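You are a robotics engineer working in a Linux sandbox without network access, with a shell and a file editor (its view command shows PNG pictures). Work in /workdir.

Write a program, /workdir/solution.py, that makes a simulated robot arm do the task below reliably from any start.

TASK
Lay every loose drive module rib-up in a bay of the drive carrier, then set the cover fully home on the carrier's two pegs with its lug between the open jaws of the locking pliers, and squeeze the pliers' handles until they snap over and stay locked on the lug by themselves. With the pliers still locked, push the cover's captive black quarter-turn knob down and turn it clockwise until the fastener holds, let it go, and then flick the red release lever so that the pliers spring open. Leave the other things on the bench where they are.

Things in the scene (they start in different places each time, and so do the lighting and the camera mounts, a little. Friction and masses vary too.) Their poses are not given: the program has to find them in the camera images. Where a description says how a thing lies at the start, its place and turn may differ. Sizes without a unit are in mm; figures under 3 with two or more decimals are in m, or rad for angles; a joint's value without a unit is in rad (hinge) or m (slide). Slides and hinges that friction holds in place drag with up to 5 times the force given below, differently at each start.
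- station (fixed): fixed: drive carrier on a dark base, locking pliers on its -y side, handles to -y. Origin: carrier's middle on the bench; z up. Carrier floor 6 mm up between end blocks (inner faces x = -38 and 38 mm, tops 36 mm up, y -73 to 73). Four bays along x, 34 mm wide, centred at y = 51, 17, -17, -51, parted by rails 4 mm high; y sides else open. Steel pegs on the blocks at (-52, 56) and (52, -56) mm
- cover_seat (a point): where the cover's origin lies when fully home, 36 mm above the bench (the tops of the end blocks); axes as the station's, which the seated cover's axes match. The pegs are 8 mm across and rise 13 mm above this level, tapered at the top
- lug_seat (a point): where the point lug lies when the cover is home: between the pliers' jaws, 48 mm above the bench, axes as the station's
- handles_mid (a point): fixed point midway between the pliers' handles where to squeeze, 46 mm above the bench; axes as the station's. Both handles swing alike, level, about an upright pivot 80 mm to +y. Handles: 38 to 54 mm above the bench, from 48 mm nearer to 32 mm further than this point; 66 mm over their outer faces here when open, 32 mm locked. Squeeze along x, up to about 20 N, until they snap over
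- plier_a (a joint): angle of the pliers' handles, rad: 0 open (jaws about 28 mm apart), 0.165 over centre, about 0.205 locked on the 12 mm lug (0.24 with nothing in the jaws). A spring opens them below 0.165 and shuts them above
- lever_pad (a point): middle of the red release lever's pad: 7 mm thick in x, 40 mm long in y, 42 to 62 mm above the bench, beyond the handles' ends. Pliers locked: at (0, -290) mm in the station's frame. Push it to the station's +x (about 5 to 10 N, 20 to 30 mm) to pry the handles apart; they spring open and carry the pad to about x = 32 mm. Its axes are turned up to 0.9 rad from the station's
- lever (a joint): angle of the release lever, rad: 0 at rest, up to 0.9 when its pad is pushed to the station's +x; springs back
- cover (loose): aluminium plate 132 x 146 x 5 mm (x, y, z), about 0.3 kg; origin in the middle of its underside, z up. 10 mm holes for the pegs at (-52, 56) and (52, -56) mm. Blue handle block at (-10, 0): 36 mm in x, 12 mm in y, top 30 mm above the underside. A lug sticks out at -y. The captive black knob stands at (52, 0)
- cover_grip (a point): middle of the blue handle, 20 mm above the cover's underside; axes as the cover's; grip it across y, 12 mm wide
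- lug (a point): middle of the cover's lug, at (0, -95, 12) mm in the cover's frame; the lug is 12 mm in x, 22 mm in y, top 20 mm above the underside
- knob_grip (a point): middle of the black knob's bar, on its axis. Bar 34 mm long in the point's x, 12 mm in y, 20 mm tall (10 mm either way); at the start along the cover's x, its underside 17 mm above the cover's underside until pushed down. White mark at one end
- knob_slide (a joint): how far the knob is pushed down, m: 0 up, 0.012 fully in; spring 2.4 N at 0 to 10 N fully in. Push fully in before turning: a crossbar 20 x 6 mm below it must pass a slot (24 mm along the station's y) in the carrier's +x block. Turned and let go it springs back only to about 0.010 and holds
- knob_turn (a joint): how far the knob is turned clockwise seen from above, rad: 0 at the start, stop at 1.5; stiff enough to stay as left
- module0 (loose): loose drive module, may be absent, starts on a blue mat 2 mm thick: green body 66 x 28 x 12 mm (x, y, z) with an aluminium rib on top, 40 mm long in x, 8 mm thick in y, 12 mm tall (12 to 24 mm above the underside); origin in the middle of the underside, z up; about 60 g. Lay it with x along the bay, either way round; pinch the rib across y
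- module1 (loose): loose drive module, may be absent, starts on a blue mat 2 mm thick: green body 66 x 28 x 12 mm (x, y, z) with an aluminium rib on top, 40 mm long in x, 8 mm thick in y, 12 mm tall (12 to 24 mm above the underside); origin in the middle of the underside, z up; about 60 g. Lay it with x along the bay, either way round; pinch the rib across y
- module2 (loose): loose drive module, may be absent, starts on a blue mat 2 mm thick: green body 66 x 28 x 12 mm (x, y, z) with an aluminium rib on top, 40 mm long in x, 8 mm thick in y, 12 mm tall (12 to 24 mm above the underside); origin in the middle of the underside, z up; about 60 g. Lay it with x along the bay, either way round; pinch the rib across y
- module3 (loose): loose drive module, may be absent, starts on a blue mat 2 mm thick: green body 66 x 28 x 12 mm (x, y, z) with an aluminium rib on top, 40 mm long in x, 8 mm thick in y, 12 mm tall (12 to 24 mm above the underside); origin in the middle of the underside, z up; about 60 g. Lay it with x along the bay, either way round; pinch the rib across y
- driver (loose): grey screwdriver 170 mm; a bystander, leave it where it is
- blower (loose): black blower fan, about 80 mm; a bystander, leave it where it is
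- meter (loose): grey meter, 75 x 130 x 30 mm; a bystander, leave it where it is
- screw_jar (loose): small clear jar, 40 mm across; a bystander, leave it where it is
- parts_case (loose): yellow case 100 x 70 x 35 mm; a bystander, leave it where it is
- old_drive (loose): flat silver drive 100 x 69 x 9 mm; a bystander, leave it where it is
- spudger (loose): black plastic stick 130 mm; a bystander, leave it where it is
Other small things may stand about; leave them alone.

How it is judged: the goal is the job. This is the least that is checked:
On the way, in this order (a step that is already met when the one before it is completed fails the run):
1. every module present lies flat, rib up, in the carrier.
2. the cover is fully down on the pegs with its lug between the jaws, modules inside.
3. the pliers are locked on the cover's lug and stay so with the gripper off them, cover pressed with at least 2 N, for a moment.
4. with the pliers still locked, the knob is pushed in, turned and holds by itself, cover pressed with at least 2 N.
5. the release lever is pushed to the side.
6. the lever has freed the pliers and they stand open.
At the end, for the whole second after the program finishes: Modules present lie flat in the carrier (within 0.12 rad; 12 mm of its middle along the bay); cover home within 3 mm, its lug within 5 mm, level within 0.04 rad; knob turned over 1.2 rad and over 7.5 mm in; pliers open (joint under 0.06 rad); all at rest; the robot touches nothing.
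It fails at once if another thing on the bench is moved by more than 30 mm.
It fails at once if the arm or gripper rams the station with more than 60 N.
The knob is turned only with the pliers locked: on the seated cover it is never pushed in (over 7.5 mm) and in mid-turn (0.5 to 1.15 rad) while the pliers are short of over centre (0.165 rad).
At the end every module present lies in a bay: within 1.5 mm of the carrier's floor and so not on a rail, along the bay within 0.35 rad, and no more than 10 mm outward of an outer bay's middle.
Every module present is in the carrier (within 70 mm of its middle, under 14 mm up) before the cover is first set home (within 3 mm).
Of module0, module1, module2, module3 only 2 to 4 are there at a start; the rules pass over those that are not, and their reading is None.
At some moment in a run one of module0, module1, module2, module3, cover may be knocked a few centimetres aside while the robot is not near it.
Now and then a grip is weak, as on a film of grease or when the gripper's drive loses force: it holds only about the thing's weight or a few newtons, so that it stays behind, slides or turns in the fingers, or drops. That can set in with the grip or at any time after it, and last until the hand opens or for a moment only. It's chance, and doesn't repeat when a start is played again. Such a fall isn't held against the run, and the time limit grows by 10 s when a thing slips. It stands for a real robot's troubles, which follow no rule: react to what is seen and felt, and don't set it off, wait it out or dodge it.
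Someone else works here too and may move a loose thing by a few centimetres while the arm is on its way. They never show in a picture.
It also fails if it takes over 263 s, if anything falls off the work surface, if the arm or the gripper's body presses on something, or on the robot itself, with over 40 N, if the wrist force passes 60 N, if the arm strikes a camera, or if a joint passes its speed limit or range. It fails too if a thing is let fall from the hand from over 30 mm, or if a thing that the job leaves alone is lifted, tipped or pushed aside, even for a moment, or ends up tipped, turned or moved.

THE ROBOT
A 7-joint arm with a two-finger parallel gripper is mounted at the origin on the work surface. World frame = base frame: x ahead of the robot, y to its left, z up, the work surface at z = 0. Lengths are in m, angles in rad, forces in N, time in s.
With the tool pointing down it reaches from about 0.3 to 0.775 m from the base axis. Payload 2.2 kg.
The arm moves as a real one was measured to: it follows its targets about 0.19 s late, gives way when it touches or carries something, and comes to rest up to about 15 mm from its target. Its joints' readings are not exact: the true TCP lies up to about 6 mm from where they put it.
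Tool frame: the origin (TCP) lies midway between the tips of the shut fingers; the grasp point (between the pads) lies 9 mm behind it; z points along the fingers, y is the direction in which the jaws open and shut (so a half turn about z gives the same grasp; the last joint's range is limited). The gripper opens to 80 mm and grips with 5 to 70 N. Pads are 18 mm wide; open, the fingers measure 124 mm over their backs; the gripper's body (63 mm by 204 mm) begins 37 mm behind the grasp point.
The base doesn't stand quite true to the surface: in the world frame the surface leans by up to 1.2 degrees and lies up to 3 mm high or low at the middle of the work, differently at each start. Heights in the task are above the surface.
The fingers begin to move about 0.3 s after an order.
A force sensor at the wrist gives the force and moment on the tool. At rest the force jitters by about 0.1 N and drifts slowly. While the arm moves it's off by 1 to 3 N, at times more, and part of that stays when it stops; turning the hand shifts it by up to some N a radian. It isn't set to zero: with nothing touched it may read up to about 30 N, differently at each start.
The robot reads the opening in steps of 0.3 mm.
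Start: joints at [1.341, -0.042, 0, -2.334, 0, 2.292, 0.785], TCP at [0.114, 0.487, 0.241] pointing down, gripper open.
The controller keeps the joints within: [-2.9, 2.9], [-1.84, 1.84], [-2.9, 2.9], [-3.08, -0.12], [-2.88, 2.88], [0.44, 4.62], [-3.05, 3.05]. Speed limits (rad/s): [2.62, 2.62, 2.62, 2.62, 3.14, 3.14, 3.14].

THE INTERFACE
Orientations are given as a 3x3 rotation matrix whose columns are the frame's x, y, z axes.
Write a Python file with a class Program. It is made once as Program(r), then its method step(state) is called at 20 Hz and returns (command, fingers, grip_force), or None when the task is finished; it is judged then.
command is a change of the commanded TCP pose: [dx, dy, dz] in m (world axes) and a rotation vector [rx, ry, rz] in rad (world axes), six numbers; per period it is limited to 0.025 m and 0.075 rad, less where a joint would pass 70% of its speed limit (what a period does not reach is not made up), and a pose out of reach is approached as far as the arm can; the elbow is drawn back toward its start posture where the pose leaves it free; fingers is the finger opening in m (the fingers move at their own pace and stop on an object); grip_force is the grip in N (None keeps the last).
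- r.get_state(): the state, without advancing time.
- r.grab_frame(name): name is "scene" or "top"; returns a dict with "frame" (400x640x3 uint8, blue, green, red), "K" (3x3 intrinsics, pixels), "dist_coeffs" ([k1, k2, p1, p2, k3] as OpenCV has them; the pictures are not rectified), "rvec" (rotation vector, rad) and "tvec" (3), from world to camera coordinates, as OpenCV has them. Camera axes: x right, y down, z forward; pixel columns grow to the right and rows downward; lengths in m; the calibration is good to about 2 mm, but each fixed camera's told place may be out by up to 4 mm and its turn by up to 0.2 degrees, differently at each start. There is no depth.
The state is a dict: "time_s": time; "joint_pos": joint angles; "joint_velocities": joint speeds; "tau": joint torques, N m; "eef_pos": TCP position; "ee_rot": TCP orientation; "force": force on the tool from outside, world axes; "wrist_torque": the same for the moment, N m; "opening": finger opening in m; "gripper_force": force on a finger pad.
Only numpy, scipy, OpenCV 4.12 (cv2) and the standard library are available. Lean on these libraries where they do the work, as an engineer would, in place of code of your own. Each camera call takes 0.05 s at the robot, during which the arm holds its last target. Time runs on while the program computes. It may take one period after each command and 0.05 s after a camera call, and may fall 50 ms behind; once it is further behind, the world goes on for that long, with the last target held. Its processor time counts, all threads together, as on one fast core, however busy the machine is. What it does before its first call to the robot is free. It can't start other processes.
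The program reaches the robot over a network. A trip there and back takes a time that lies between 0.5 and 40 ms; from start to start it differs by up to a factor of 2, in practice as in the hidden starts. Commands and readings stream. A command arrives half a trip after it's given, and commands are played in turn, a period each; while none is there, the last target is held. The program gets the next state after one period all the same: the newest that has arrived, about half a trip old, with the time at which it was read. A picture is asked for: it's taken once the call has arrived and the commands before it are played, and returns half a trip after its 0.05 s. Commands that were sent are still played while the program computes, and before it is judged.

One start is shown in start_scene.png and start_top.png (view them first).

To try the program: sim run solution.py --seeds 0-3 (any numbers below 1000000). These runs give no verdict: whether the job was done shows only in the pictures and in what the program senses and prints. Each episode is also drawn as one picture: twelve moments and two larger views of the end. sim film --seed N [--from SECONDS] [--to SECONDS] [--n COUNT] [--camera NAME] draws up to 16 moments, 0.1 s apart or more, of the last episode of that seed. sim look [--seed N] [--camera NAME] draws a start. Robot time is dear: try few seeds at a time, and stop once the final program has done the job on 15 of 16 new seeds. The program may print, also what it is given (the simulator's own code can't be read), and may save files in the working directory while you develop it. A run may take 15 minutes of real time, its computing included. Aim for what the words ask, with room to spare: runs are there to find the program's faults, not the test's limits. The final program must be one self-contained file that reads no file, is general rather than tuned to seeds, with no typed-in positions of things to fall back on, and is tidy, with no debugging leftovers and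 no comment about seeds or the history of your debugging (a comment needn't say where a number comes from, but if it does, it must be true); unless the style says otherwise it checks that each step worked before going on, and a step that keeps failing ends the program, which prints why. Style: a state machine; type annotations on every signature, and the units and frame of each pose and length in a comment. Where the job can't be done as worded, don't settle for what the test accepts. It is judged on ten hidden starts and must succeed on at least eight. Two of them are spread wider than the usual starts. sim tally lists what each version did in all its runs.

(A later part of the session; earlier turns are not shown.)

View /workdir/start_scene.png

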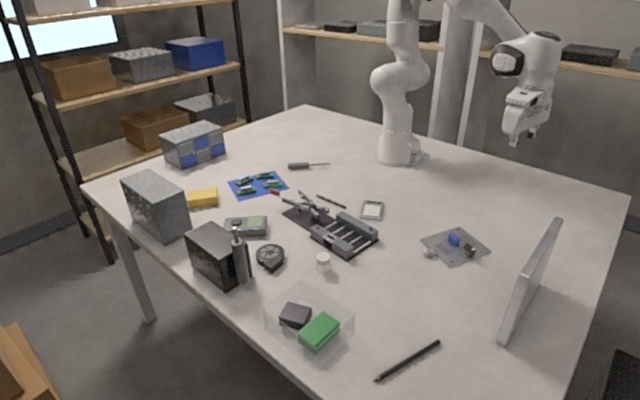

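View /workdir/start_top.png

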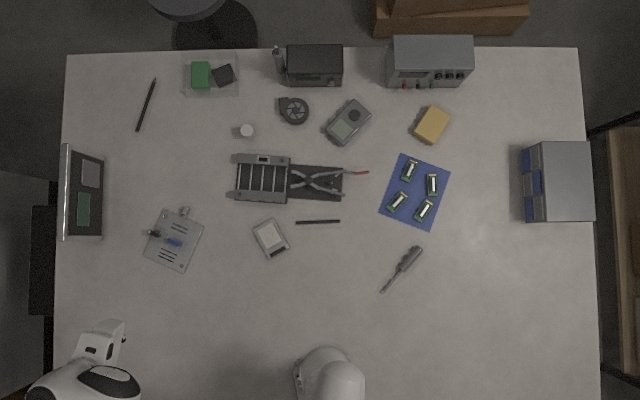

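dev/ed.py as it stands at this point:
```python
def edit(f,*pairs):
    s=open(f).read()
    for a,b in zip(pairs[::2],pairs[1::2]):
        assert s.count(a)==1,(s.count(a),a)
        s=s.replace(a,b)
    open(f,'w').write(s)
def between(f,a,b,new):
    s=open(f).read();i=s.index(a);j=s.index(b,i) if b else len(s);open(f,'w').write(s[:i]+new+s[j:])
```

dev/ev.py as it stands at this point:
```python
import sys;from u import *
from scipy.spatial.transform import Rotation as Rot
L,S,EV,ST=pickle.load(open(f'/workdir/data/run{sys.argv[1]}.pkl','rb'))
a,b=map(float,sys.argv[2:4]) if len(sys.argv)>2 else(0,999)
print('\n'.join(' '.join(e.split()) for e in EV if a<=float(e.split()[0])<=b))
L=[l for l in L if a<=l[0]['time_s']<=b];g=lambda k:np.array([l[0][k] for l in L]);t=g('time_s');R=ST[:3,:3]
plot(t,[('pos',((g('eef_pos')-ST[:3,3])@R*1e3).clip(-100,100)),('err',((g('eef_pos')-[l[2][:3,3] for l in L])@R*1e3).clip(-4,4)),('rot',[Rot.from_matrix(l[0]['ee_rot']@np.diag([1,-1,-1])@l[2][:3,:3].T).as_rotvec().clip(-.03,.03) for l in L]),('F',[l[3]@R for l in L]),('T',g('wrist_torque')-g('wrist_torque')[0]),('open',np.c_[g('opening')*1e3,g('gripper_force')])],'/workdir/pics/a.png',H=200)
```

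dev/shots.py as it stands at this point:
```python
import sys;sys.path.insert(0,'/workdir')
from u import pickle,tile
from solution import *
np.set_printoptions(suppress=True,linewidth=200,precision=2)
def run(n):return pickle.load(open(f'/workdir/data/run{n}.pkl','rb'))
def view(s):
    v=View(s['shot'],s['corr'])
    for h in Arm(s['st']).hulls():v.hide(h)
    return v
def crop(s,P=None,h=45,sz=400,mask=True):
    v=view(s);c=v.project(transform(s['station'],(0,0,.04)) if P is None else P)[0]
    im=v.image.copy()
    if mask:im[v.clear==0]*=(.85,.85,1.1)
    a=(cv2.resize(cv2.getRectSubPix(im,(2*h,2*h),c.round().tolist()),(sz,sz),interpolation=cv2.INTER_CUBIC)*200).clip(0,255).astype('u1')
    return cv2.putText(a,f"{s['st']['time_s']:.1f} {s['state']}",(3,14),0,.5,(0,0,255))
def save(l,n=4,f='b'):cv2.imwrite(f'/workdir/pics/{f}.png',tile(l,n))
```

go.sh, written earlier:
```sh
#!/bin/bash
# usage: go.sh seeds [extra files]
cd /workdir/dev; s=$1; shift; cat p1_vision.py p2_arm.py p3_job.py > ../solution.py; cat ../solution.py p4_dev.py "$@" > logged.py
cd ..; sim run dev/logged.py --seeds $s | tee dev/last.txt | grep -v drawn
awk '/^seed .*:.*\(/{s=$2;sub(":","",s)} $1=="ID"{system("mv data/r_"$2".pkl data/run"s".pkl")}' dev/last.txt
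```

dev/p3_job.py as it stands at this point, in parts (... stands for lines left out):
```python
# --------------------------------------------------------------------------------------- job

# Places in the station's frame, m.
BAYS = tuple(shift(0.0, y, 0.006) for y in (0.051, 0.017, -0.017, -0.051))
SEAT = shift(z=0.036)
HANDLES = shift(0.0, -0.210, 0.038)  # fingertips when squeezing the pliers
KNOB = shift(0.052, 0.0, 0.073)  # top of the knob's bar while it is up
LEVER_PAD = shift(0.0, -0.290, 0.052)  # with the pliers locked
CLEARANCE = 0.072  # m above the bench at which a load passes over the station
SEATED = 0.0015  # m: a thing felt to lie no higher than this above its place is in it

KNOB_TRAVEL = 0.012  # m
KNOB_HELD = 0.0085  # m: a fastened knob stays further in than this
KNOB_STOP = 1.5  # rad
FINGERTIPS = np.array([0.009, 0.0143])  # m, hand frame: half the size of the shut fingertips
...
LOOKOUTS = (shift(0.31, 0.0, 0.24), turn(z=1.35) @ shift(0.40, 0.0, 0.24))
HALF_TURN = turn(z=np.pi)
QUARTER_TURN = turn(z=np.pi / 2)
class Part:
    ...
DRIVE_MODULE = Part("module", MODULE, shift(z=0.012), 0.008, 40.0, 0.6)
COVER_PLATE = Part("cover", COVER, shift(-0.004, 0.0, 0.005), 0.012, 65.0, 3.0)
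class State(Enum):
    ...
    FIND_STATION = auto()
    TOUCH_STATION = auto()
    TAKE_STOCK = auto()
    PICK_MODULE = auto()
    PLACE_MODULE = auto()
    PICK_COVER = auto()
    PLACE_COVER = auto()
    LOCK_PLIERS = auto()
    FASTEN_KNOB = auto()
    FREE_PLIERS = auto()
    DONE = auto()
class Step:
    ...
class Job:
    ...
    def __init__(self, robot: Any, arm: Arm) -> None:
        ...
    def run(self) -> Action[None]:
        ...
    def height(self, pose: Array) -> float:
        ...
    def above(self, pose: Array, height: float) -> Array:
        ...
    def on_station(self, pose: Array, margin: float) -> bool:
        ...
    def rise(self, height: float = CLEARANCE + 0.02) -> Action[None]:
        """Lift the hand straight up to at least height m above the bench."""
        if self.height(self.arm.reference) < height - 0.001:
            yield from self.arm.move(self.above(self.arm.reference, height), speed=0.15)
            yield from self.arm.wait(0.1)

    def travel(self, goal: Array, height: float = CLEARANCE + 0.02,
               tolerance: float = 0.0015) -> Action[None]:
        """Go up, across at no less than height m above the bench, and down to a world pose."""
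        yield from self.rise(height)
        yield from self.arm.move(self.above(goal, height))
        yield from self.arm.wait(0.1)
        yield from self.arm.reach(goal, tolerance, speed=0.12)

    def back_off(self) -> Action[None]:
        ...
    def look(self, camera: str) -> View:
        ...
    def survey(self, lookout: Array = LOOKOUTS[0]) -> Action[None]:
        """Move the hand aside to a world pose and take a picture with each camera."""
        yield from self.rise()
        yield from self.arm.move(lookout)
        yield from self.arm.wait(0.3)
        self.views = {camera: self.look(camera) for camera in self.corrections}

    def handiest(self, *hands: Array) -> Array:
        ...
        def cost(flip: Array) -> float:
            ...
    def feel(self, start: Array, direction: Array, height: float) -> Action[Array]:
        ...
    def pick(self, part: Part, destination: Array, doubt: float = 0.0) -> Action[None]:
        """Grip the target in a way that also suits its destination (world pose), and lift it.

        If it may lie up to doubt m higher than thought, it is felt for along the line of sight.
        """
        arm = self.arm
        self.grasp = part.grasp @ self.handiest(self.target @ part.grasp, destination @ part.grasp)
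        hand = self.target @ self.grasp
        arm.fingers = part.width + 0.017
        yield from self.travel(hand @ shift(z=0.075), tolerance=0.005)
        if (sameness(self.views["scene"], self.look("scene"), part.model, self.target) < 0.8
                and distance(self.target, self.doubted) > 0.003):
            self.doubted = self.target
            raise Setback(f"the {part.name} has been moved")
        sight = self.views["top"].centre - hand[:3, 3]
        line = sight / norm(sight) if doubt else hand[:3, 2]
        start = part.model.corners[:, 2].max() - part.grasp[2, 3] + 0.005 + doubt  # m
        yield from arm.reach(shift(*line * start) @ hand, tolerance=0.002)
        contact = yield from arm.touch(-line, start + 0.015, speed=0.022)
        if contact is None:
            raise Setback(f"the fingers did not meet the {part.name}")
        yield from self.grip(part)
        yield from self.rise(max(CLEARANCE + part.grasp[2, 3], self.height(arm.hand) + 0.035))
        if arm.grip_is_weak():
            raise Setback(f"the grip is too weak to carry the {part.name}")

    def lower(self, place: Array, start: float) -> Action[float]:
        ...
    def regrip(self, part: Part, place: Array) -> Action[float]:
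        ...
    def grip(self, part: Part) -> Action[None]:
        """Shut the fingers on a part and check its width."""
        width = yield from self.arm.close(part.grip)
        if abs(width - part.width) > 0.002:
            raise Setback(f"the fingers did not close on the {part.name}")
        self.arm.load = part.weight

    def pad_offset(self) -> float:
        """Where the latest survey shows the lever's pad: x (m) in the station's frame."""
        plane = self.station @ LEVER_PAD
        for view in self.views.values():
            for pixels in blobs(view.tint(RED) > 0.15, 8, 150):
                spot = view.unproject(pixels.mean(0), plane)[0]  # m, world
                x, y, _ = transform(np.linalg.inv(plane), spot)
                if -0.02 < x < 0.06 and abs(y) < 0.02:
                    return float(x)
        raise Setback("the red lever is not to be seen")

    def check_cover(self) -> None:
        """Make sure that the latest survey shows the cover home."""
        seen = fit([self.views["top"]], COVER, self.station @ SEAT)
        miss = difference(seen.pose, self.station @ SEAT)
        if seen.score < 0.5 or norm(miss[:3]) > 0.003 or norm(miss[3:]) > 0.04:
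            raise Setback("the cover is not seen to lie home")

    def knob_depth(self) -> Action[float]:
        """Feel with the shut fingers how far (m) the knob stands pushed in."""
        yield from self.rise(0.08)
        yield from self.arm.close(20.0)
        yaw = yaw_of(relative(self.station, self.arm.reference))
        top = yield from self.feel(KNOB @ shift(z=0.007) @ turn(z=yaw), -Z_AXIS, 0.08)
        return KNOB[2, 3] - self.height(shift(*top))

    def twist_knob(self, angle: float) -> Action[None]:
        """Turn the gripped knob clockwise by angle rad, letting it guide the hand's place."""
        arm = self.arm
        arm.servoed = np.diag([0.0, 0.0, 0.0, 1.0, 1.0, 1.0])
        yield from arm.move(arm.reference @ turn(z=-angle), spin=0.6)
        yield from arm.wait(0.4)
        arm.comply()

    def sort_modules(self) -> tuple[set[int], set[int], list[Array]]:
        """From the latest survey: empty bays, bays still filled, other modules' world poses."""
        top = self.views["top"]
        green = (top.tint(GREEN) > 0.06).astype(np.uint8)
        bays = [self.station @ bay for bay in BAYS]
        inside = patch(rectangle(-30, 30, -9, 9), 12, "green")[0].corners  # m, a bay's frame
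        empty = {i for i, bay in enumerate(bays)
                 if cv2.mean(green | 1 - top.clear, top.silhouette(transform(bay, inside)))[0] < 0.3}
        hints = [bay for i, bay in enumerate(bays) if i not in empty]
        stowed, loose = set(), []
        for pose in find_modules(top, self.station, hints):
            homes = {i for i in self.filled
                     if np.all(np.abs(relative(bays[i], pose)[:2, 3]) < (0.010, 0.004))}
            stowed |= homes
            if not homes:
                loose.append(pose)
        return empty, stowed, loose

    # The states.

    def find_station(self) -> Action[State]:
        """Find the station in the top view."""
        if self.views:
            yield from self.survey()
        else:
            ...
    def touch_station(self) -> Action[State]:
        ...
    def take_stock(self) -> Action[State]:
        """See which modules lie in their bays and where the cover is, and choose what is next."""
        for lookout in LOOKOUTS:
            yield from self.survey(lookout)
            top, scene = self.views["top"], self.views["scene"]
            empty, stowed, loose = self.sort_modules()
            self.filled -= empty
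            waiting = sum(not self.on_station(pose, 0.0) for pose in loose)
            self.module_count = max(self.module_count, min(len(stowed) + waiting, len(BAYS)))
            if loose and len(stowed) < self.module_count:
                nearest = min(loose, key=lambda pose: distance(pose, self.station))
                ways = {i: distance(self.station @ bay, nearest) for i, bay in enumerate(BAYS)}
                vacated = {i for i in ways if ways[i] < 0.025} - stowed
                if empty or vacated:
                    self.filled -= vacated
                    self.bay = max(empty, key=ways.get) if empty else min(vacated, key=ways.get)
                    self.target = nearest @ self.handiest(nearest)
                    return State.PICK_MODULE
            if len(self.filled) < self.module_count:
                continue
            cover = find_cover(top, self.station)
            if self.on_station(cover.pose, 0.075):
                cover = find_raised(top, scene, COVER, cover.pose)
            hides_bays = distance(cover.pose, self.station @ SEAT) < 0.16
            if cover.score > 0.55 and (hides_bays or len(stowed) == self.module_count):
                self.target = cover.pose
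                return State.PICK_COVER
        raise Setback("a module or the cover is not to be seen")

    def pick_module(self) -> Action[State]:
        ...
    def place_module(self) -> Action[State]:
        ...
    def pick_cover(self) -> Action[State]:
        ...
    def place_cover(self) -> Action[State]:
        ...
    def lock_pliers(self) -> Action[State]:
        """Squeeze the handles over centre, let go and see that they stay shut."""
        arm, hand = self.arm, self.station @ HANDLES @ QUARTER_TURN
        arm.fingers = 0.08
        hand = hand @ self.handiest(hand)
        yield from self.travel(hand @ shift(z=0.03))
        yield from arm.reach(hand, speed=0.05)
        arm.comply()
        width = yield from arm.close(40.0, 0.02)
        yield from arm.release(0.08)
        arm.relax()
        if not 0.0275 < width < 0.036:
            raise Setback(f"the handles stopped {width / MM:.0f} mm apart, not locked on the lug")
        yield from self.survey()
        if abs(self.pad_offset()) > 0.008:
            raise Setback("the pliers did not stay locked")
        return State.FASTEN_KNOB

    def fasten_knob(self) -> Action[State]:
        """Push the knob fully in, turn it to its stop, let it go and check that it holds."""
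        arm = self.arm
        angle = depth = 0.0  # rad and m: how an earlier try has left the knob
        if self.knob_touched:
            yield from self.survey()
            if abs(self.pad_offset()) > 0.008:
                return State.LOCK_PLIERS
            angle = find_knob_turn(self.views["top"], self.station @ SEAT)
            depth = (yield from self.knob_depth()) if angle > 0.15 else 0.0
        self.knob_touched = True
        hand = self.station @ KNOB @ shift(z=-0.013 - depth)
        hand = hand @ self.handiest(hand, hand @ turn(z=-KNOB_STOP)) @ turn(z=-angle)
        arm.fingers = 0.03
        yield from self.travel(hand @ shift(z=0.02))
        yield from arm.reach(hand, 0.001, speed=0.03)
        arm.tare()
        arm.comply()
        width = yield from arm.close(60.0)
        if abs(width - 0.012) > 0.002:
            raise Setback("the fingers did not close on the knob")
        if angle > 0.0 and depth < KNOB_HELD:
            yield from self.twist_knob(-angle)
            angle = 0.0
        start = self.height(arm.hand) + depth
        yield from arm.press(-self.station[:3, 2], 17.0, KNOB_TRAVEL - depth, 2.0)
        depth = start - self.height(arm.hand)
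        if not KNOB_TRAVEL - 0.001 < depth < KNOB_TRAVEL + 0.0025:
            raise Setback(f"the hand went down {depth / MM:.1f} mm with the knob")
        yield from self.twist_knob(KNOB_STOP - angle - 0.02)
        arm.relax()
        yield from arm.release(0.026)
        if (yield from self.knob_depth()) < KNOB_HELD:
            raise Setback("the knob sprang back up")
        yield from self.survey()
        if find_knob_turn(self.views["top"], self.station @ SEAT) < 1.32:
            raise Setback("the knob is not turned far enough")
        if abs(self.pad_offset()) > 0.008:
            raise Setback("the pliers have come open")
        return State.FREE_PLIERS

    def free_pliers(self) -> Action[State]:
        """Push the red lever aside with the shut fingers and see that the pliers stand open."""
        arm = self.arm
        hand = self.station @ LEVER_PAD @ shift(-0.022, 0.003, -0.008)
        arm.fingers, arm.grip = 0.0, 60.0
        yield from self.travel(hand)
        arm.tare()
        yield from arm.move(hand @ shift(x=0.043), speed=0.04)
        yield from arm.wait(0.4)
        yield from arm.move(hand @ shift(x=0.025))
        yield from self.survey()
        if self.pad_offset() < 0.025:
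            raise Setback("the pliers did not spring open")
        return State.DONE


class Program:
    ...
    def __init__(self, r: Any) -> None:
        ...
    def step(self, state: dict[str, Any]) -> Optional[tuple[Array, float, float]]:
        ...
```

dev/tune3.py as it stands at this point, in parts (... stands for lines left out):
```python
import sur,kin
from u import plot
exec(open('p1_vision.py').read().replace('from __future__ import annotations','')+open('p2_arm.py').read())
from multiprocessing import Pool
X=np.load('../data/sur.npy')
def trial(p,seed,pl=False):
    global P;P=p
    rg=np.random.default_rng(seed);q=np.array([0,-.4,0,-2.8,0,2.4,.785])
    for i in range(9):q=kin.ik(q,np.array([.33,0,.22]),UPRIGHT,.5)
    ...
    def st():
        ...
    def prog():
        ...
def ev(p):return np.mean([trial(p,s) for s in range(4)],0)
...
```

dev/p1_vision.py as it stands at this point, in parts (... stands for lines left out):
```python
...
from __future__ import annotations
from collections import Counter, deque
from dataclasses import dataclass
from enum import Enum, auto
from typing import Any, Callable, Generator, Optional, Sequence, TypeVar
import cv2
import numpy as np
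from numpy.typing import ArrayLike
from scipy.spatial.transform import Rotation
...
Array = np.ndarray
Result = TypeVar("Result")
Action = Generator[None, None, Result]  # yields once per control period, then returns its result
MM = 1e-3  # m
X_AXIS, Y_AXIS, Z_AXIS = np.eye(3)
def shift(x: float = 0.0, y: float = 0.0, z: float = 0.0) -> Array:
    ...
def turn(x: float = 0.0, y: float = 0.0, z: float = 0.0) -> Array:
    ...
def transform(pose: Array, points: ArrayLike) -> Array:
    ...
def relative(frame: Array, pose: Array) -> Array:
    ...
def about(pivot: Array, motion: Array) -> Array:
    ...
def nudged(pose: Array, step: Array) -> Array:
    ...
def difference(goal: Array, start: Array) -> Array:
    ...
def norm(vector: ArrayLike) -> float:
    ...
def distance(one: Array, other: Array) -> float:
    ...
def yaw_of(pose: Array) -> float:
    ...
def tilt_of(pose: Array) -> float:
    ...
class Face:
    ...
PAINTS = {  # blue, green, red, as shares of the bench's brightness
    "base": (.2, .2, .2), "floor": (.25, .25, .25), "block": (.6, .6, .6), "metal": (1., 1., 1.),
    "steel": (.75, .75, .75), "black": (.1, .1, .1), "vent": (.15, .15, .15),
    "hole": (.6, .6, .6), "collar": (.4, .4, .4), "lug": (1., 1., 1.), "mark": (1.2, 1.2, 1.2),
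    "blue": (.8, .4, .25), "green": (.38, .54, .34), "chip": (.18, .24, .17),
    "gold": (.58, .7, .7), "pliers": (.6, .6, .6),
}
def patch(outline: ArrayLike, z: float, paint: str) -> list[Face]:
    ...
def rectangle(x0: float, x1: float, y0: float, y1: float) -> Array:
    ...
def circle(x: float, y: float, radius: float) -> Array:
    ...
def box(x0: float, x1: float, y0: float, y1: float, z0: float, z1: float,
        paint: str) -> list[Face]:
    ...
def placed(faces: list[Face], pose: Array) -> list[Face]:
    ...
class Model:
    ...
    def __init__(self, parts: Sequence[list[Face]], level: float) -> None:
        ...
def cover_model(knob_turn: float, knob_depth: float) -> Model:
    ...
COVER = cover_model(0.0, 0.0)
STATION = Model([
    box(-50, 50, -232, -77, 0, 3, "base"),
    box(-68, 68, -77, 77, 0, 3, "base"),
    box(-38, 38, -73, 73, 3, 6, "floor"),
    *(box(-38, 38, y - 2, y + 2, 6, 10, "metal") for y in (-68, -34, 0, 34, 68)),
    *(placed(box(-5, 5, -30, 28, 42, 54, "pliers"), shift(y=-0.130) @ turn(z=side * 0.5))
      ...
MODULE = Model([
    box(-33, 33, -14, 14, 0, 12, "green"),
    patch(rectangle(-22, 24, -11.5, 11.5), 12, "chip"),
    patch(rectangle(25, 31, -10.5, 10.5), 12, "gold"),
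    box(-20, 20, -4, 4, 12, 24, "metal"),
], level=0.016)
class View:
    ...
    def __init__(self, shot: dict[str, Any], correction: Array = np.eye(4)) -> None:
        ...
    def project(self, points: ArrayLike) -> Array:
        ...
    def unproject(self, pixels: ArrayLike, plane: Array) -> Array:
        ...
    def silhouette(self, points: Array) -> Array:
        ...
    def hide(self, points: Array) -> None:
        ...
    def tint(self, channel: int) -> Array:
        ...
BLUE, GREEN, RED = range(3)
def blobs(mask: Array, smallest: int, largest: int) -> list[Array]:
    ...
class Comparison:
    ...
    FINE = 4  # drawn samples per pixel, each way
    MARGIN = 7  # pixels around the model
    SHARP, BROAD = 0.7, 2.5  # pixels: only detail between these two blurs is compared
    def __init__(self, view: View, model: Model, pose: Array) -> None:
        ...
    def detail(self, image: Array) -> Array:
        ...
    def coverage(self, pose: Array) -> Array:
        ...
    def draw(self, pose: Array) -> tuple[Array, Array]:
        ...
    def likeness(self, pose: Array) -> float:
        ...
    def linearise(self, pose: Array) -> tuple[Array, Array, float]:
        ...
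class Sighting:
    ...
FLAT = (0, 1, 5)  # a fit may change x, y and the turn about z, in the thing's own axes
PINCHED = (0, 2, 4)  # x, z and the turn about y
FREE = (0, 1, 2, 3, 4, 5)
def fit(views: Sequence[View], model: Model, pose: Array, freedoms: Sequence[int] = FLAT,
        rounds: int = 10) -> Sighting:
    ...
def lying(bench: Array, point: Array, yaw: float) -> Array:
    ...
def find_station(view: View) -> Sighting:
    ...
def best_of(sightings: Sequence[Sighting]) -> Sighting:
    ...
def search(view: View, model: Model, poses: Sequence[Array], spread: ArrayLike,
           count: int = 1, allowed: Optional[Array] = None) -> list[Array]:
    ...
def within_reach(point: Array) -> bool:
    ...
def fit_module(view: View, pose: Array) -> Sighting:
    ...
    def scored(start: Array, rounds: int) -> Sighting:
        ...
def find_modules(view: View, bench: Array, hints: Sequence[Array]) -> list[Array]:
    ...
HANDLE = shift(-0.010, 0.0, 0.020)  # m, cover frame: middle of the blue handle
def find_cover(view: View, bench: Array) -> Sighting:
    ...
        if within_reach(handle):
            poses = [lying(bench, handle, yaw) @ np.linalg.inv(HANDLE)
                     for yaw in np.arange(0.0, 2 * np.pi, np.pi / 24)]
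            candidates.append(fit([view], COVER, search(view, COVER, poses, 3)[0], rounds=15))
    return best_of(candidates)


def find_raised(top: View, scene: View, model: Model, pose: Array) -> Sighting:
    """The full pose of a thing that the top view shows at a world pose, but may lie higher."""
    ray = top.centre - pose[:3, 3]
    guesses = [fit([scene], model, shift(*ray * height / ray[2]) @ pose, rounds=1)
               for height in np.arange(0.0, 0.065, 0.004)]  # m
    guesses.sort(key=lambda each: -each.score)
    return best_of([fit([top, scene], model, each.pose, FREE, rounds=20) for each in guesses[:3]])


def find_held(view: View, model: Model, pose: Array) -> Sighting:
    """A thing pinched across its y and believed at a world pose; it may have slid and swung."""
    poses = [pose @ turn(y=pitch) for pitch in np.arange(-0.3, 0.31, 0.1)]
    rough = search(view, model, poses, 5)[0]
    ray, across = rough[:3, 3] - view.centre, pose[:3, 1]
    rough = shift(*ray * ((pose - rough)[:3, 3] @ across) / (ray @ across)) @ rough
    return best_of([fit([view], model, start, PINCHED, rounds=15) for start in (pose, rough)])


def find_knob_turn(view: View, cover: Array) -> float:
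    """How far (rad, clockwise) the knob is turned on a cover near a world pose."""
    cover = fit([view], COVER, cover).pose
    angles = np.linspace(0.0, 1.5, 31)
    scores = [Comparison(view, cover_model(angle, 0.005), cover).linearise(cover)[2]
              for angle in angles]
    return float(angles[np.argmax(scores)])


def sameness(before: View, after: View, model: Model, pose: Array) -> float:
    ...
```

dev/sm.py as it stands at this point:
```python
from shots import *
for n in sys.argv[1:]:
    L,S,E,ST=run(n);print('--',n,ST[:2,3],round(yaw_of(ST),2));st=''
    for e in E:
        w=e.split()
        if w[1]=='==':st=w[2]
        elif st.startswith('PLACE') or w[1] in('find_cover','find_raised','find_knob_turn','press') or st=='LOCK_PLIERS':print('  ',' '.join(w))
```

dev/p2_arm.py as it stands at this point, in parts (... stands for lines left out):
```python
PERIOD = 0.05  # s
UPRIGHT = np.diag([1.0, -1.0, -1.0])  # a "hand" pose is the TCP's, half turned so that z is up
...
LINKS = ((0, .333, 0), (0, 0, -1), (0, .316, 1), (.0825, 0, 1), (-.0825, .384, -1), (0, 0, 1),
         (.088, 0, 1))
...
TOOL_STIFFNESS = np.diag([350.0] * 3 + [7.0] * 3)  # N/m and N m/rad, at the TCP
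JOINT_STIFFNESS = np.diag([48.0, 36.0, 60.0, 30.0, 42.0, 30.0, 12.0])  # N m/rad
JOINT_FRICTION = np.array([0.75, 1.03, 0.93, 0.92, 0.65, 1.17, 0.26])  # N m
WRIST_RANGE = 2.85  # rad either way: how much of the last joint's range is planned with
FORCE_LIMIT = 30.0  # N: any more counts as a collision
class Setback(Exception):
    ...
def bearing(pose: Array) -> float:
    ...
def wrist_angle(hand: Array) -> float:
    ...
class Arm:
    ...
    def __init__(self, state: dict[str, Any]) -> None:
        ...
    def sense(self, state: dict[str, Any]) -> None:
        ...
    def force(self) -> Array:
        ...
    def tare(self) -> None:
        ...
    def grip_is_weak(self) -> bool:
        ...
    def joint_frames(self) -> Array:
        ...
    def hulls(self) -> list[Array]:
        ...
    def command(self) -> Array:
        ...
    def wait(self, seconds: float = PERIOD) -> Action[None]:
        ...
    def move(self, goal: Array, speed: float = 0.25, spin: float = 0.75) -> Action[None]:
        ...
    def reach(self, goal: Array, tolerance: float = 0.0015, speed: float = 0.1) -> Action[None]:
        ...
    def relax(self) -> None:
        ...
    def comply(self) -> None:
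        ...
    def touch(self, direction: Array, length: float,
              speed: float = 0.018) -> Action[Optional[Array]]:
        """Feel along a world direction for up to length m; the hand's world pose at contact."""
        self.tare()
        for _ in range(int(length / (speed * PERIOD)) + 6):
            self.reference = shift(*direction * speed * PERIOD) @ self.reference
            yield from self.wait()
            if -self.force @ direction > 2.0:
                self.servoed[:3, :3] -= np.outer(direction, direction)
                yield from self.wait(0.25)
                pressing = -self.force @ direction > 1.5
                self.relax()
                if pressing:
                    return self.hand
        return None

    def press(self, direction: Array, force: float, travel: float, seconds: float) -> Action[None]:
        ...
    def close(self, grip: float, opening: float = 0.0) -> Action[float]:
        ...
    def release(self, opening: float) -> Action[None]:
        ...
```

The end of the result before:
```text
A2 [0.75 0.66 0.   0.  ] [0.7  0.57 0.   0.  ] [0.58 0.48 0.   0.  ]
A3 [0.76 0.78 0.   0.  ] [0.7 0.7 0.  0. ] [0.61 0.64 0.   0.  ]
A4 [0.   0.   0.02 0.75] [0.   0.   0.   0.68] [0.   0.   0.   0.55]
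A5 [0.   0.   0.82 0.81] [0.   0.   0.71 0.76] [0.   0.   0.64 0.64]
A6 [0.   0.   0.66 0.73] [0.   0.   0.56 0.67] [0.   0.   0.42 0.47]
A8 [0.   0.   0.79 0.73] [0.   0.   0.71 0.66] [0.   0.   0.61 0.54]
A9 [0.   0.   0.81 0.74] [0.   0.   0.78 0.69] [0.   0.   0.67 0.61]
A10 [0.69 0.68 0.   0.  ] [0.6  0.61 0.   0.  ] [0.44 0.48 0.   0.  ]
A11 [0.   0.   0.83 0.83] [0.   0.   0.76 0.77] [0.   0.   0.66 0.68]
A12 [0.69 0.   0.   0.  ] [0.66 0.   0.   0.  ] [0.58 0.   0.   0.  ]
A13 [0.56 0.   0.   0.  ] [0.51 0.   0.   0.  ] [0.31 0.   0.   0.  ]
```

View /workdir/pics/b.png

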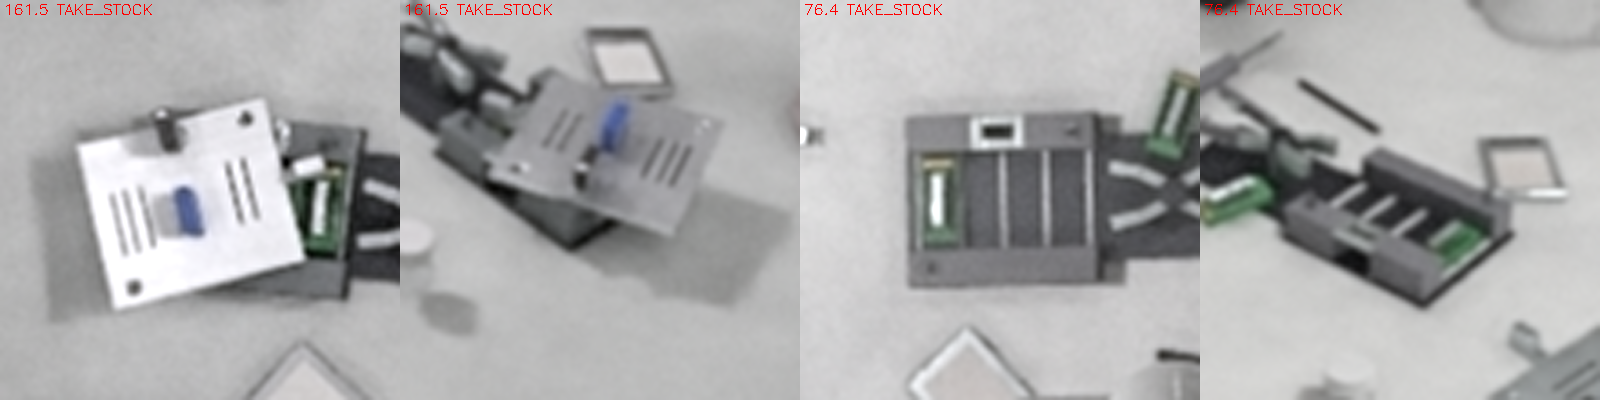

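```bash
cd /workdir/dev; python3 - <<'E'
from ed import *
f='p3_job.py'
between(f,'    def sort_modules','    # The states.','''    def locate_cover(self) -> Optional[Array]:
        """The cover's world pose in the latest survey; what it hides is then masked out."""
        top = self.views["top"]
        seen = find_cover(top, self.station)
        if seen.score > 0 and (seen.score < 0.62 or self.on_station(seen.pose, 0.08)):
            seen = find_propped_cover(top, self.views["scene"], seen.pose)
        if seen.score < 0.55:
            return None
        top.hide(transform(seen.pose, COVER.corners))
        return seen.pose

    def sort_modules(self) -> tuple[set[int], set[int], list[Array]]:
        """From the latest survey: empty bays, bays still filled, other modules' world poses."""
        top = self.views["top"]
        green = (top.tint(GREEN) > 0.04).astype(np.uint8)
        bays = [self.station @ bay for bay in BAYS]
        inside = np.insert(rectangle(-30, 30, -9, 9), 2, 12, axis=1) * MM  # a bay's frame
        loose = find_modules(top, self.station, bays)
        empty, stowed = set(), set()
        for i, bay in enumerate(bays):
            region = top.silhouette(transform(bay, inside))
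            hidden = cv2.mean(top.clear, region)[0] < 0.8
            misses = [np.abs(relative(bay, pose)[:2, 3]) for pose in loose]  # m, station axes
            home = [np.all(miss < (0.010, 0.004)) for miss in misses]
            if i in self.filled and (hidden or any(home)):
                stowed.add(i)
                loose = [pose for pose, at_home in zip(loose, home) if not at_home]
            elif not (hidden or cv2.mean(green, region)[0] > 0.2
                      or any(np.all(miss < (0.03, 0.026)) for miss in misses)):
                empty.add(i)
        return empty, stowed, loose

''')
between(f,'            top, scene = self.views','        raise Setback("a module or','''            cover = self.locate_cover() if len(self.filled) >= self.module_count else None
            empty, stowed, loose = self.sort_modules()
            self.filled -= empty
            waiting = sum(not self.on_station(pose, 0.0) for pose in loose)
            self.module_count = max(self.module_count, min(len(stowed) + waiting, len(BAYS)))
            if len(stowed) >= self.module_count:
                if cover is not None:
                    self.target = cover
                    return State.PICK_COVER
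            elif loose:
                nearest = min(loose, key=lambda pose: distance(pose, self.station))
                ways = {i: distance(self.station @ bay, nearest) for i, bay in enumerate(BAYS)}
                vacated = {i for i in ways if ways[i] < 0.025} - stowed
                if empty or vacated:
                    self.filled -= vacated
                    self.bay = max(empty, key=ways.get) if empty else min(vacated, key=ways.get)
                    self.target = nearest @ self.handiest(nearest)
                    return State.PICK_MODULE
''')
between('p1_vision.py','def find_raised','def find_held','''def find_propped_cover(top: View, scene: View, flat: Array) -> Sighting:
    """The cover when it may lean or lie on something; flat is its world pose if it did not."""
    leans = [np.eye(4)] + [about(HANDLE, turn(angle * np.cos(way), angle * np.sin(way)))
                           for angle in (0.22, 0.45) for way in np.arange(8) * np.pi / 4]
    shapes = [fit([top], COVER, flat @ lean, FREE, rounds=5) for lean in leans]
    sightings = []
    for shape in sorted(shapes, key=lambda each: -each.score)[:4]:
        ray = top.centre - shape.pose[:3, 3]
        heights = np.arange(0.0, 0.065, 0.005) + flat[2, 3] - shape.pose[2, 3]  # m
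        raised = best_of([fit([scene], COVER, shift(*ray * height / ray[2]) @ shape.pose, rounds=1)
                          for height in heights])
        sightings.append(fit([top, scene], COVER, raised.pose, FREE, rounds=15))
    return best_of(sightings)


''')
edit('p4_dev.py','find_raised','find_propped_cover');edit('sm.py','find_raised','find_propped_cover')
E
echo "PLAN={'PLACE_COVER':[.7,.6,3.0],'FASTEN_KNOB':[9.0]}" > x_p.py; ./go.sh 10 x_drop.py x_p.py; python3 ev.py 10 58 300 | cut -c1-130;  echo "PLAN={'PLACE_COVER':[1.1,.6],'FASTEN_KNOB':[8.5]}" > x_p.py; ./go.sh 6 x_drop.py x_p.py; python3 ev.py 6 75 300 | cut -c1-130
```

```text
seed 10: ran (138.08 s, 2.4 s of it while the program computed)
  peaks (forces smoothed over 0.04 s; joint_speed as a share of its limit): {'wrist_N': 19.14, 'joint_speed': 0.53}; upsets: ['module1 knocked at 15.7 s']
  printed:
    69.6 s, PLACE_COVER: the load slipped from the fingers
    81.5 s, PLACE_COVER: the load slipped from the fingers
    Job done with 2 modules.
    ID 199638 corr [ 2.6 -2.1 -0.  -5. ] [ 1.8 -4.6  3.3 -5. ] lean [  7.8  -8.4 999.9]
1 run
59.8 find_cover [-48. 270.5 -0. 659.2 0. ] 0.69
59.8 find_modules [ 3. 17.5 -5. ] [ 2.6 51.2 -2.2]
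59.8 == PICK_COVER
66.3 touch [-51.1 268. 5.2 658.9 0.9] F[-1.8 -1.6 5.9]
67.1 close 11.7 65N F[-1. -1. 2.8]
68.1 == PLACE_COVER
68.8 INJECT [-35.3 206.2 73.1 502.9 4.9]
70.6 == TAKE_STOCK
72.3 find_cover [ 0.4 58.9 0. 175.5 0. ] 0.73
72.3 find_propped_cover [ -3.3 55.3 43.1 178.6 116.1] 0.81
72.3 find_modules
72.3 == PICK_COVER
78.5 touch [ -6.5 54.6 48.8 177.9 114.3] F[-1.6 -0.6 6. ]
79.2 close 11.7 65N F[ 1.2 -1. -0. ]
80.1 == PLACE_COVER
80.7 INJECT [-2. 30.9 78.8 98.3 65.2]
82.5 == TAKE_STOCK
84.2 find_cover [ 2.1 1.4 -0. -8.1 0. ] 0.76
84.2 find_propped_cover [-0.7 -0.1 35.4 -4.3 5.8] 0.82
84.2 find_modules
84.2 == PICK_COVER
90.2 touch [-4.4 -0. 41.1 -5.3 5.5] F[-2.2 -0.4 5.3]
91.0 close 11.7 65N F[-0.2 -0.4 1. ]
91.8 == PLACE_COVER
92.4 find_held [-2.5 0.2 69.9 -1.1 4.3] 0.87 from [-1.3 0.2 71.2 -1.1 3.2]
94.8 INJECT [-3.8 -0.2 61.3 -0.4 0.3]
95.5 touch [-1.6 0.2 54.5 -0.2 5.7] F[-0. -0.1 3.2]
96.4 press [-1.7 0.1 54.2 -0.2 5.3] F[-4.3 -1. 15.8]
98.1 touch [-2.2 -0.1 40.9 -0.4 5.1] F[-2.1 -0.3 3.3]
101.2 == LOCK_PLIERS
107.0 close 30.0 40N F[ 3.1 -3.6 -4.4]
111.4 == FASTEN_KNOB
115.8 close 11.4 60N F[-1.1 -0.2 1. ]
117.8 press [52.5 -0.3 47.9 0.3 3.9] F[-3. -0.2 19. ]
120.4 INJECT [ 52.1 -0.5 48.3 -1471.1 10.3]
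123.0 close 0.5 0N F[ 1.3 -1.6 0.2]
125.1 touch [ 52.2 -0.3 63. -1474. 1.8] F[-3.5 -0.2 6.1]
128.7 find_knob_turn 1.4
128.7 == FREE_PLIERS
136.4 == DONE
seed 6: ran (161.2 s, 3.49 s of it while the program computed)
  peaks (forces smoothed over 0.04 s; joint_speed as a share of its limit): {'wrist_N': 19.33, 'joint_speed': 0.57}; upsets: ['module0 knocked at 25.8 s']
  printed:
    90.2 s, PLACE_COVER: the load slipped from the fingers
    103.0 s, PLACE_COVER: the load slipped from the fingers
    Job done with 3 modules.
    ID 120247 corr [  5.4  -2.1   0.5 -10.9] [ -0.2  -2.8   2.6 -10.9] lean [   6.9   -2.9 1000. ]
1 run
76.1 touch [ 0.1 17.2 17.9 -0.3 0.7] F[-1.1 -0.3 4.1]
76.7 == TAKE_STOCK
79.6 find_cover [ -95.8 -462.1 -0. -1282.1 0. ] 0.83
79.6 find_modules [ -2.5 -16.4 3.7] [-0.4 17.4 -1.4] [ -0. -51.9 -7.8]
79.6 == PICK_COVER
86.5 touch [ -97.2 -458.2 5.5 -1282.5 0.3] F[-1.9 1.8 6.4]
87.2 close 11.7 65N F[-0.1 0.3 0.5]
88.2 == PLACE_COVER
89.3 INJECT [ -53.7 -257.5 75.9 -739.2 3.9]
91.2 == TAKE_STOCK
93.0 find_cover [ -4.4 -28.5 -0. -64.9 0. ] 0.81
93.0 find_propped_cover [-11.7 -33.3 48.5 -78. 132.5] 0.86
93.0 find_modules
93.0 == PICK_COVER
99.8 touch [-15. -32.6 52.4 -79.7 133.4] F[-1.2 -0. 4. ]
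100.7 close 11.7 65N F[0.3 0.4 0.2]
101.5 == PLACE_COVER
102.1 INJECT [-12.5 -14.2 82.8 -34.2 63.8]
102.6 find_held [ 2.9 -1.3 52. -0.1 46.8] 0.50 from [ 1.2 -1.2 72.8 0.2 4.5]
104.0 == TAKE_STOCK
105.9 find_cover [ 4.4 0.9 -0. 18.7 0. ] 0.68
105.9 find_propped_cover [-2.1 -2.1 42.5 31.5 99.8] 0.81
105.9 find_modules
105.9 == PICK_COVER
112.5 touch [ -6.1 -2.3 47.8 33.2 101.5] F[-2.1 -0.6 5.1]
113.3 close 11.7 65N F[-0. 0.5 0.2]
114.2 == PLACE_COVER
115.1 find_held [ 1.4 -2. 72.4 -3. 43.3] 0.79 from [-0.5 -2. 71.3 -3.1 6.9]
118.2 touch [-4.7 0.2 41.2 -1.2 1.2] F[-1.3 -0.2 3.9]
119.1 press [-4.8 0.2 41. -1.2 0.9] F[-3. -0.6 11.6]
122.4 == LOCK_PLIERS
128.0 close 30.0 40N F[-2.7 -4.3 0.9]
132.4 == FASTEN_KNOB
137.8 close 11.7 60N F[0.3 0. 0.3]
139.8 press [51.6 -0. 47.4 3.9 6. ] F[-2.6 -0.6 19.2]
140.9 INJECT [ 51.5 -0.1 47.7 -392.3 5.6]
145.0 close 0.5 0N F[-3. -1.9 0.1]
147.3 touch [ 51.6 0.6 62.9 -1476.6 8.4] F[-1.7 -0.3 4. ]
150.8 find_knob_turn 1.5
150.8 == FREE_PLIERS
159.4 == DONE
```

```bash
cd /workdir/dev; python3 -c "
from shots import *
R=[]
for n in 'A2 A3 A4 A5 A6 A8 A9 A10 A11 A12 6 10'.split():
  L,S,E,ST=run(n);t=np.array([l[0]['time_s'] for l in L])
  for e in E:
    w=e.split()
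    if w[1]=='touch':
      i=np.argmin(abs(t-float(w[0])));lag=max(distance(L[k][1],shift(*L[k+1][0]['eef_pos'])) for k in range(i-2,i));R.append((lag*1e3,abs(L[i-1][3]).max()))
  o=[]
  for s in S:
    if s['cam']=='top' and s['state'] in('LOCK_PLIERS','FASTEN_KNOB','FREE_PLIERS'):
      v=view(s);c=fit([v],COVER,ST@SEAT).pose;A=np.arange(-.2,1.8,.04)
      o.append([round(A[np.argmax([Comparison(v,cover_model(a,d(a)),c).linearise(c)[2] for a in A])].item(),2) for d in(lambda a:.005,lambda a:.01*(a>.3))])
      j=Job(None,None);j.station=ST;j.views={'top':v};o[-1]+=[round(j.pad_offset()*1e3,1),round(distance(c,ST@SEAT)*1e3,1)]
  print(n,o)
R=np.array(R);print(np.percentile(R,[0,2,10,50,90],axis=0))
"; cd ..; sim film --seed 10 --from 132.2 --to 134.2 --n 12 --camera scene
```

```text
A2 []
A3 [[-0.08, -0.08, -0.7, 0.7], [1.48, 1.48, -0.7, 0.4], [1.52, 1.48, 32.3, 0.4]]
A4 [[-0.04, 0.0, 0.3, 0.6], [1.44, 1.4, 0.3, 0.5], [1.4, 1.4, 31.7, 0.5]]
A5 [[0.0, 0.0, 0.6, 0.4], [1.44, 1.4, 0.6, 0.4], [1.44, 1.4, 32.4, 0.4]]
A6 [[-0.04, -0.08, -0.1, 0.4], [1.52, 1.52, 0.2, 0.4], [1.52, 1.48, 32.6, 0.4]]
A8 [[0.04, 0.04, -0.4, 0.5], [1.48, 1.48, -0.5, 0.4], [1.52, 1.48, 32.1, 0.5]]
A9 [[-0.04, -0.04, 0.2, 0.6], [1.48, 1.4, 0.2, 0.7], [1.44, 1.4, 32.7, 0.5]]
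picture: /workdir/pics/part_0_10.png
Traceback (most recent call last):
  File "<string>", line 15, in <module>
    j=Job(None,None);j.station=ST;j.views={'top':v};o[-1]+=[round(j.pad_offset()*1e3,1),round(distance(c,ST@SEAT)*1e3,1)]
                                                                  ~~~~~~~~~~~~^^
  File "/workdir/solution.py", line 1038, in pad_offset
    raise Setback("the red lever is not to be seen")
solution.Setback: the red lever is not to be seen
```

```bash
cd /workdir/dev; python3 -c "
from shots import *
R=[]
for n in 'A2 A3 A4 A5 A6 A8 A9 A10 A11 A12 A13 6 10'.split():
  L,S,E,ST=run(n);t=np.array([l[0]['time_s'] for l in L])
  for e in E:
    w=e.split()
    if w[1]=='touch':
      i=np.argmin(abs(t-float(w[0])));lag=max(distance(L[k][1],shift(*L[k+1][0]['eef_pos'])) for k in range(i-2,i));R.append((lag*1e3,abs(L[i-1][3]).max()))
  o=[]
  for s in S[2:4]+[s for s in S if s['state'] in('LOCK_PLIERS','FREE_PLIERS')]:
      v=view(s);r=v.tint(2);o.append(np.array([r[v.silhouette(transform(ST@LEVER_PAD,[(x+a,b,0) for a in(-.005,.005) for b in(-.01,.01)]))>0].max() for x in(0,.032)]))
  print(n,*o)
R=np.array(R);print(np.percentile(R,[0,2,10,50,90],axis=0))
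"
```

View /workdir/pics/part_0_10.png

```text
A2 [0.   0.22] [0.04 0.34]
A3 [0.   0.26] [0.01 0.41] [0.26 0.01] [ 0.4  -0.01] [0.01 0.27] [0.01 0.42]
A4 [0.   0.23] [0.02 0.26] [0.22 0.01] [ 0.22 -0.  ] [0.   0.23] [0.01 0.24]
A5 [0.   0.24] [0.04 0.35] [0.24 0.  ] [0.34 0.01] [0.   0.24] [0.04 0.35]
A6 [0.   0.21] [0.02 0.29] [0.2 0. ] [0.26 0.  ] [0.01 0.21] [0.02 0.3 ]
A8 [-0.   0.2] [-0.02  0.24] [0.22 0.  ] [0.2  0.01] [0.  0.2] [0.03 0.23]
A9 [-0.    0.23] [0.02 0.34] [0.24 0.  ] [0.3  0.01] [0.   0.22] [0.02 0.35]
A10 [0.   0.16] [0.02 0.23] [0.17 0.  ] [0.2 0. ] [0.   0.16] [0.01 0.21]
A11 [-0.   0.2] [0.01 0.28] [0.21 0.  ] [0.22 0.  ] [-0.   0.2] [0.02 0.28]
A12 [0.   0.21] [0.02 0.18]
A13 [0.   0.18] [0.06 0.37]
6 [0.   0.21] [0.02 0.29] [0.21 0.01] [0.27 0.  ] [0.   0.21] [0.02 0.29]
10 [0.   0.17] [0.01 0.22] [0.16 0.01] [0.21 0.01] [0.01 0.16] [0.01 0.21]
[[4.5  2.08]
 [4.69 3.14]
 [5.19 3.67]
 [6.9  5.17]
 [8.39 7.01]]
```

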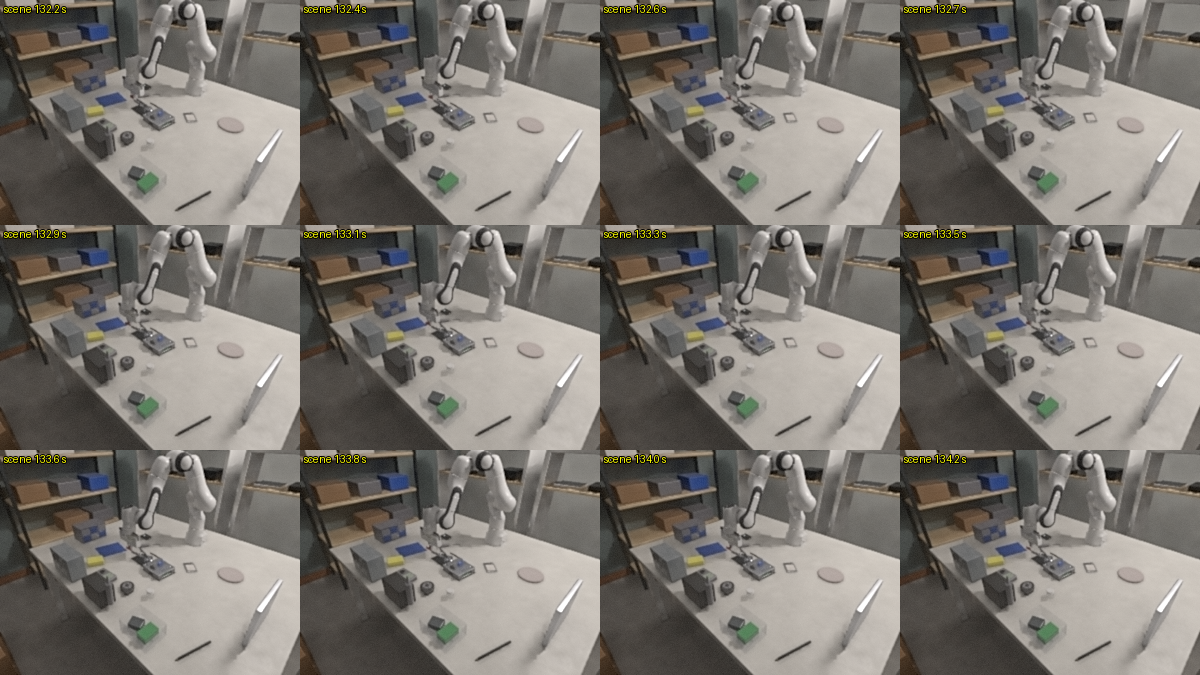

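```bash
cd /workdir/dev; python3 - <<'E'
from ed import *
f='p3_job.py'
between(f,'    def pad_offset','    def check_cover','''    def pad_is_at(self, place: Array) -> bool:
        """Whether the latest survey shows the lever's red pad at a place (m, station frame)."""
        outline = np.insert(rectangle(-3, 3, -10, 10), 2, 0, axis=1) * MM  # the pad's frame
        points = transform(self.station @ place, outline)
        redness = [cv2.mean(view.tint(RED), view.silhouette(points))[0]
                   for view in self.views.values()]
        return bool(np.mean(redness) > 0.06)

''')
s=open(f).read().replace('abs(self.pad_offset()) > 0.008','not self.pad_is_at(PAD_LOCKED)').replace('self.pad_offset() < 0.025','not self.pad_is_at(PAD_OPEN)').replace('LEVER_PAD','PAD_LOCKED');open(f,'w').write(s)
edit(f,'# with the pliers locked\n',"# middle of the lever's pad with the pliers locked\nPAD_OPEN = shift(0.032, -0.287, 0.052)  # the same with the pliers open\n",
'shift(x=0.043), speed=0.04)','shift(x=0.044), speed=0.028)',
'''        yield from self.arm.wait(0.1)
        yield from self.arm.reach(goal''','''        yield from self.arm.wait(0.1)
        self.arm.tare()
        yield from self.arm.reach(goal''',
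'''        yield from self.arm.wait(0.3)
        self.views''','''        yield from self.arm.wait(0.3)
        self.arm.tare()
        self.views''',
'''        yield from self.rise(max(CLEARANCE + part.grasp[2, 3], self.height(arm.hand) + 0.035))''',
'''        corners = transform(relative(self.station, self.target), part.model.corners)  # m
        hanging = self.height(hand) - corners[:, 2].min()  # m by which it hangs below the hand
        yield from self.rise(max(CLEARANCE + hanging, self.height(arm.hand) + 0.035))''',
'''spring open")
''','''spring open")
        yield from arm.wait(0.5)
''')
edit('p2_arm.py','''                pressing = -self.force @ direction > 1.5
                self.relax()
                if pressing:
                    return self.hand
''','''                force = -self.force @ direction  # N
                held_back = difference(self.reference, self.hand)[:3] @ direction  # m
                if force > 4.0 or (force > 1.5 and held_back > 0.0028):
                    self.relax()
                    return self.hand
                self.servoed = np.eye(6)
''')
edit('p1_vision.py','np.linspace(0.0, 1.5, 31)','np.linspace(0.0, 1.5, 31)  # rad')
edit(f,'< 1.32:','< 1.29:')
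E
cat > x_knob.py <<'E'
def flag(cls,name):
    f=getattr(cls,name)
    def g(s,*a,**k):
        key=(G['p'].job.state.name,name);G[key]=G.get(key,0)+1;G['in']=(*key,G[key]);G['t0']=G['p'].arm.state['time_s']
        try:return (yield from f(s,*a,**k))
        finally:G['in']=None
    setattr(cls,name,g)
flag(Arm,'close');flag(Arm,'press');flag(Job,'twist_knob')
def hook(s,o):
    if o is None:return o
    k=G.get('in');t=s.arm.state['time_s']
    if k==('LOCK_PLIERS','close',1):return o[0],o[1],5
    if k==('FASTEN_KNOB','press',1):return o[0],o[1],5
    if k==('FASTEN_KNOB','twist_knob',1) and t-G['t0']>.55:G['u']=t+.5
    if t<G.get('u',0):return o[0],.042,o[2]
    return o
E
./go.sh 7 x_knob.py; python3 ev.py 7 60 300 | cut -c1-120; python3 -c "
from shots import *
for n in 'A3 A4 A5 A6 A8 A9 A10 A11 A12 7'.split():
  L,S,E,ST=run(n);S=S[2:4]+[s for s in S if s['state']=='LOCK_PLIERS'];ol=np.insert(rectangle(-3,3,-10,10),2,0,axis=1)*MM
  print(n,np.array([[cv2.mean(view(s).tint(2),view(s).silhouette(transform(ST@p,ol)))[0] for p in(PAD_LOCKED,PAD_OPEN)] for s in S]).reshape(-1,2,2).mean(1).ravel())
"
```

```text
seed 7: ran (163.92 s, 1.24 s of it while the program computed)
  peaks (forces smoothed over 0.04 s; joint_speed as a share of its limit): {'wrist_N': 26.74, 'joint_speed': 0.55}; upsets: ['module2 knocked at 34.8 s']
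  printed:
    88.4 s, LOCK_PLIERS: the handles stopped 65 mm apart, not locked on the lug
    106.6 s, FASTEN_KNOB: the hand went down 19.2 mm with the knob
    123.9 s, FASTEN_KNOB: the knob sprang back up
    Job done with 2 modules.
    ID 63189 corr [ 4.7 -1.4  0.4 -9.9] [ 4.5 -4.2  0.1 -9.9] lean [-15.6 -16.8 999.7]
1 run
60.6 find_cover [ 26.6 286.9 0. -1898.2 0. ] 0.81
60.6 find_modules [ 3.6 15.9 -14.4] [ 1.6 49.9 -16.6]
60.6 == PICK_COVER
67.5 touch [ 28.2 290.8 5.2 1243.3 1. ] F[-2. -1.2 5.8]
68.3 close 11.7 65N F[-0.8 -0.7 2.6]
69.3 == PLACE_COVER
72.3 find_held [-3.6 0.9 69.5 3.8 7.1] 0.88 from [-0.9 0.9 70.5 3.9 6.3]
75.3 touch [ -1.5 -0. 40.9 3139.6 1.1] F[-0.6 -0.3 4.9]
76.2 press [ -1.6 -0. 40.7 3138.9 2.9] F[-1.2 -0.3 13.2]
82.1 == LOCK_PLIERS
87.5 close 65.3 5N F[-2.3 -0.3 1.4]
94.4 close 30.0 40N F[-2.1 0.3 1.8]
98.8 == FASTEN_KNOB
104.6 close 11.7 60N F[ 0.2 -0.3 0.1]
106.6 press [49.4 -0.1 40.5 5.5 10.4] F[-1.5 -0.3 15.5]
110.3 find_knob_turn 0.0
114.8 close 11.7 60N F[-0.2 0.1 0.3]
116.8 press [52.6 0.1 47.4 -1.1 2. ] F[-3.2 -0.6 18.2]
121.6 close 0.5 0N F[-2.3 0.4 0.2]
123.6 touch [ 52.4 -0.9 72.9 -1472.4 5.3] F[-2.1 -0.1 5.1]
127.5 find_knob_turn 1.35
128.4 close 0.5 0N F[ 0.1 0.2 -0.1]
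131.4 touch [51.7 -0.5 72.9 90.1 0.9] F[-2.3 -0.4 4.8]
137.2 close 11.7 60N F[-4.9 -0.8 4.9]
141.9 press [ 52. 0.6 47. -13.9 12.7] F[-1.5 -0.3 18.2]
147.2 close 0.5 0N F[-0. 0.1 0. ]
149.4 touch [ 52.1 -0.1 63. -1472.6 2.6] F[-2.8 -0.2 5. ]
152.9 find_knob_turn 1.5
152.9 == FREE_PLIERS
162.3 == DONE
A3 [-0.01  0.29  0.28 -0.04]
A4 [0.   0.2  0.19 0.  ]
A5 [0.   0.25 0.24 0.  ]
A6 [0.   0.22 0.2  0.  ]
A8 [-0.03  0.18  0.18  0.  ]
A9 [0.   0.23 0.22 0.  ]
A10 [ 0.    0.15  0.14 -0.  ]
A11 [-0.    0.2   0.18 -0.  ]
A12 [0.   0.16]
7 [ 0.    0.28  0.27 -0.  ]
```

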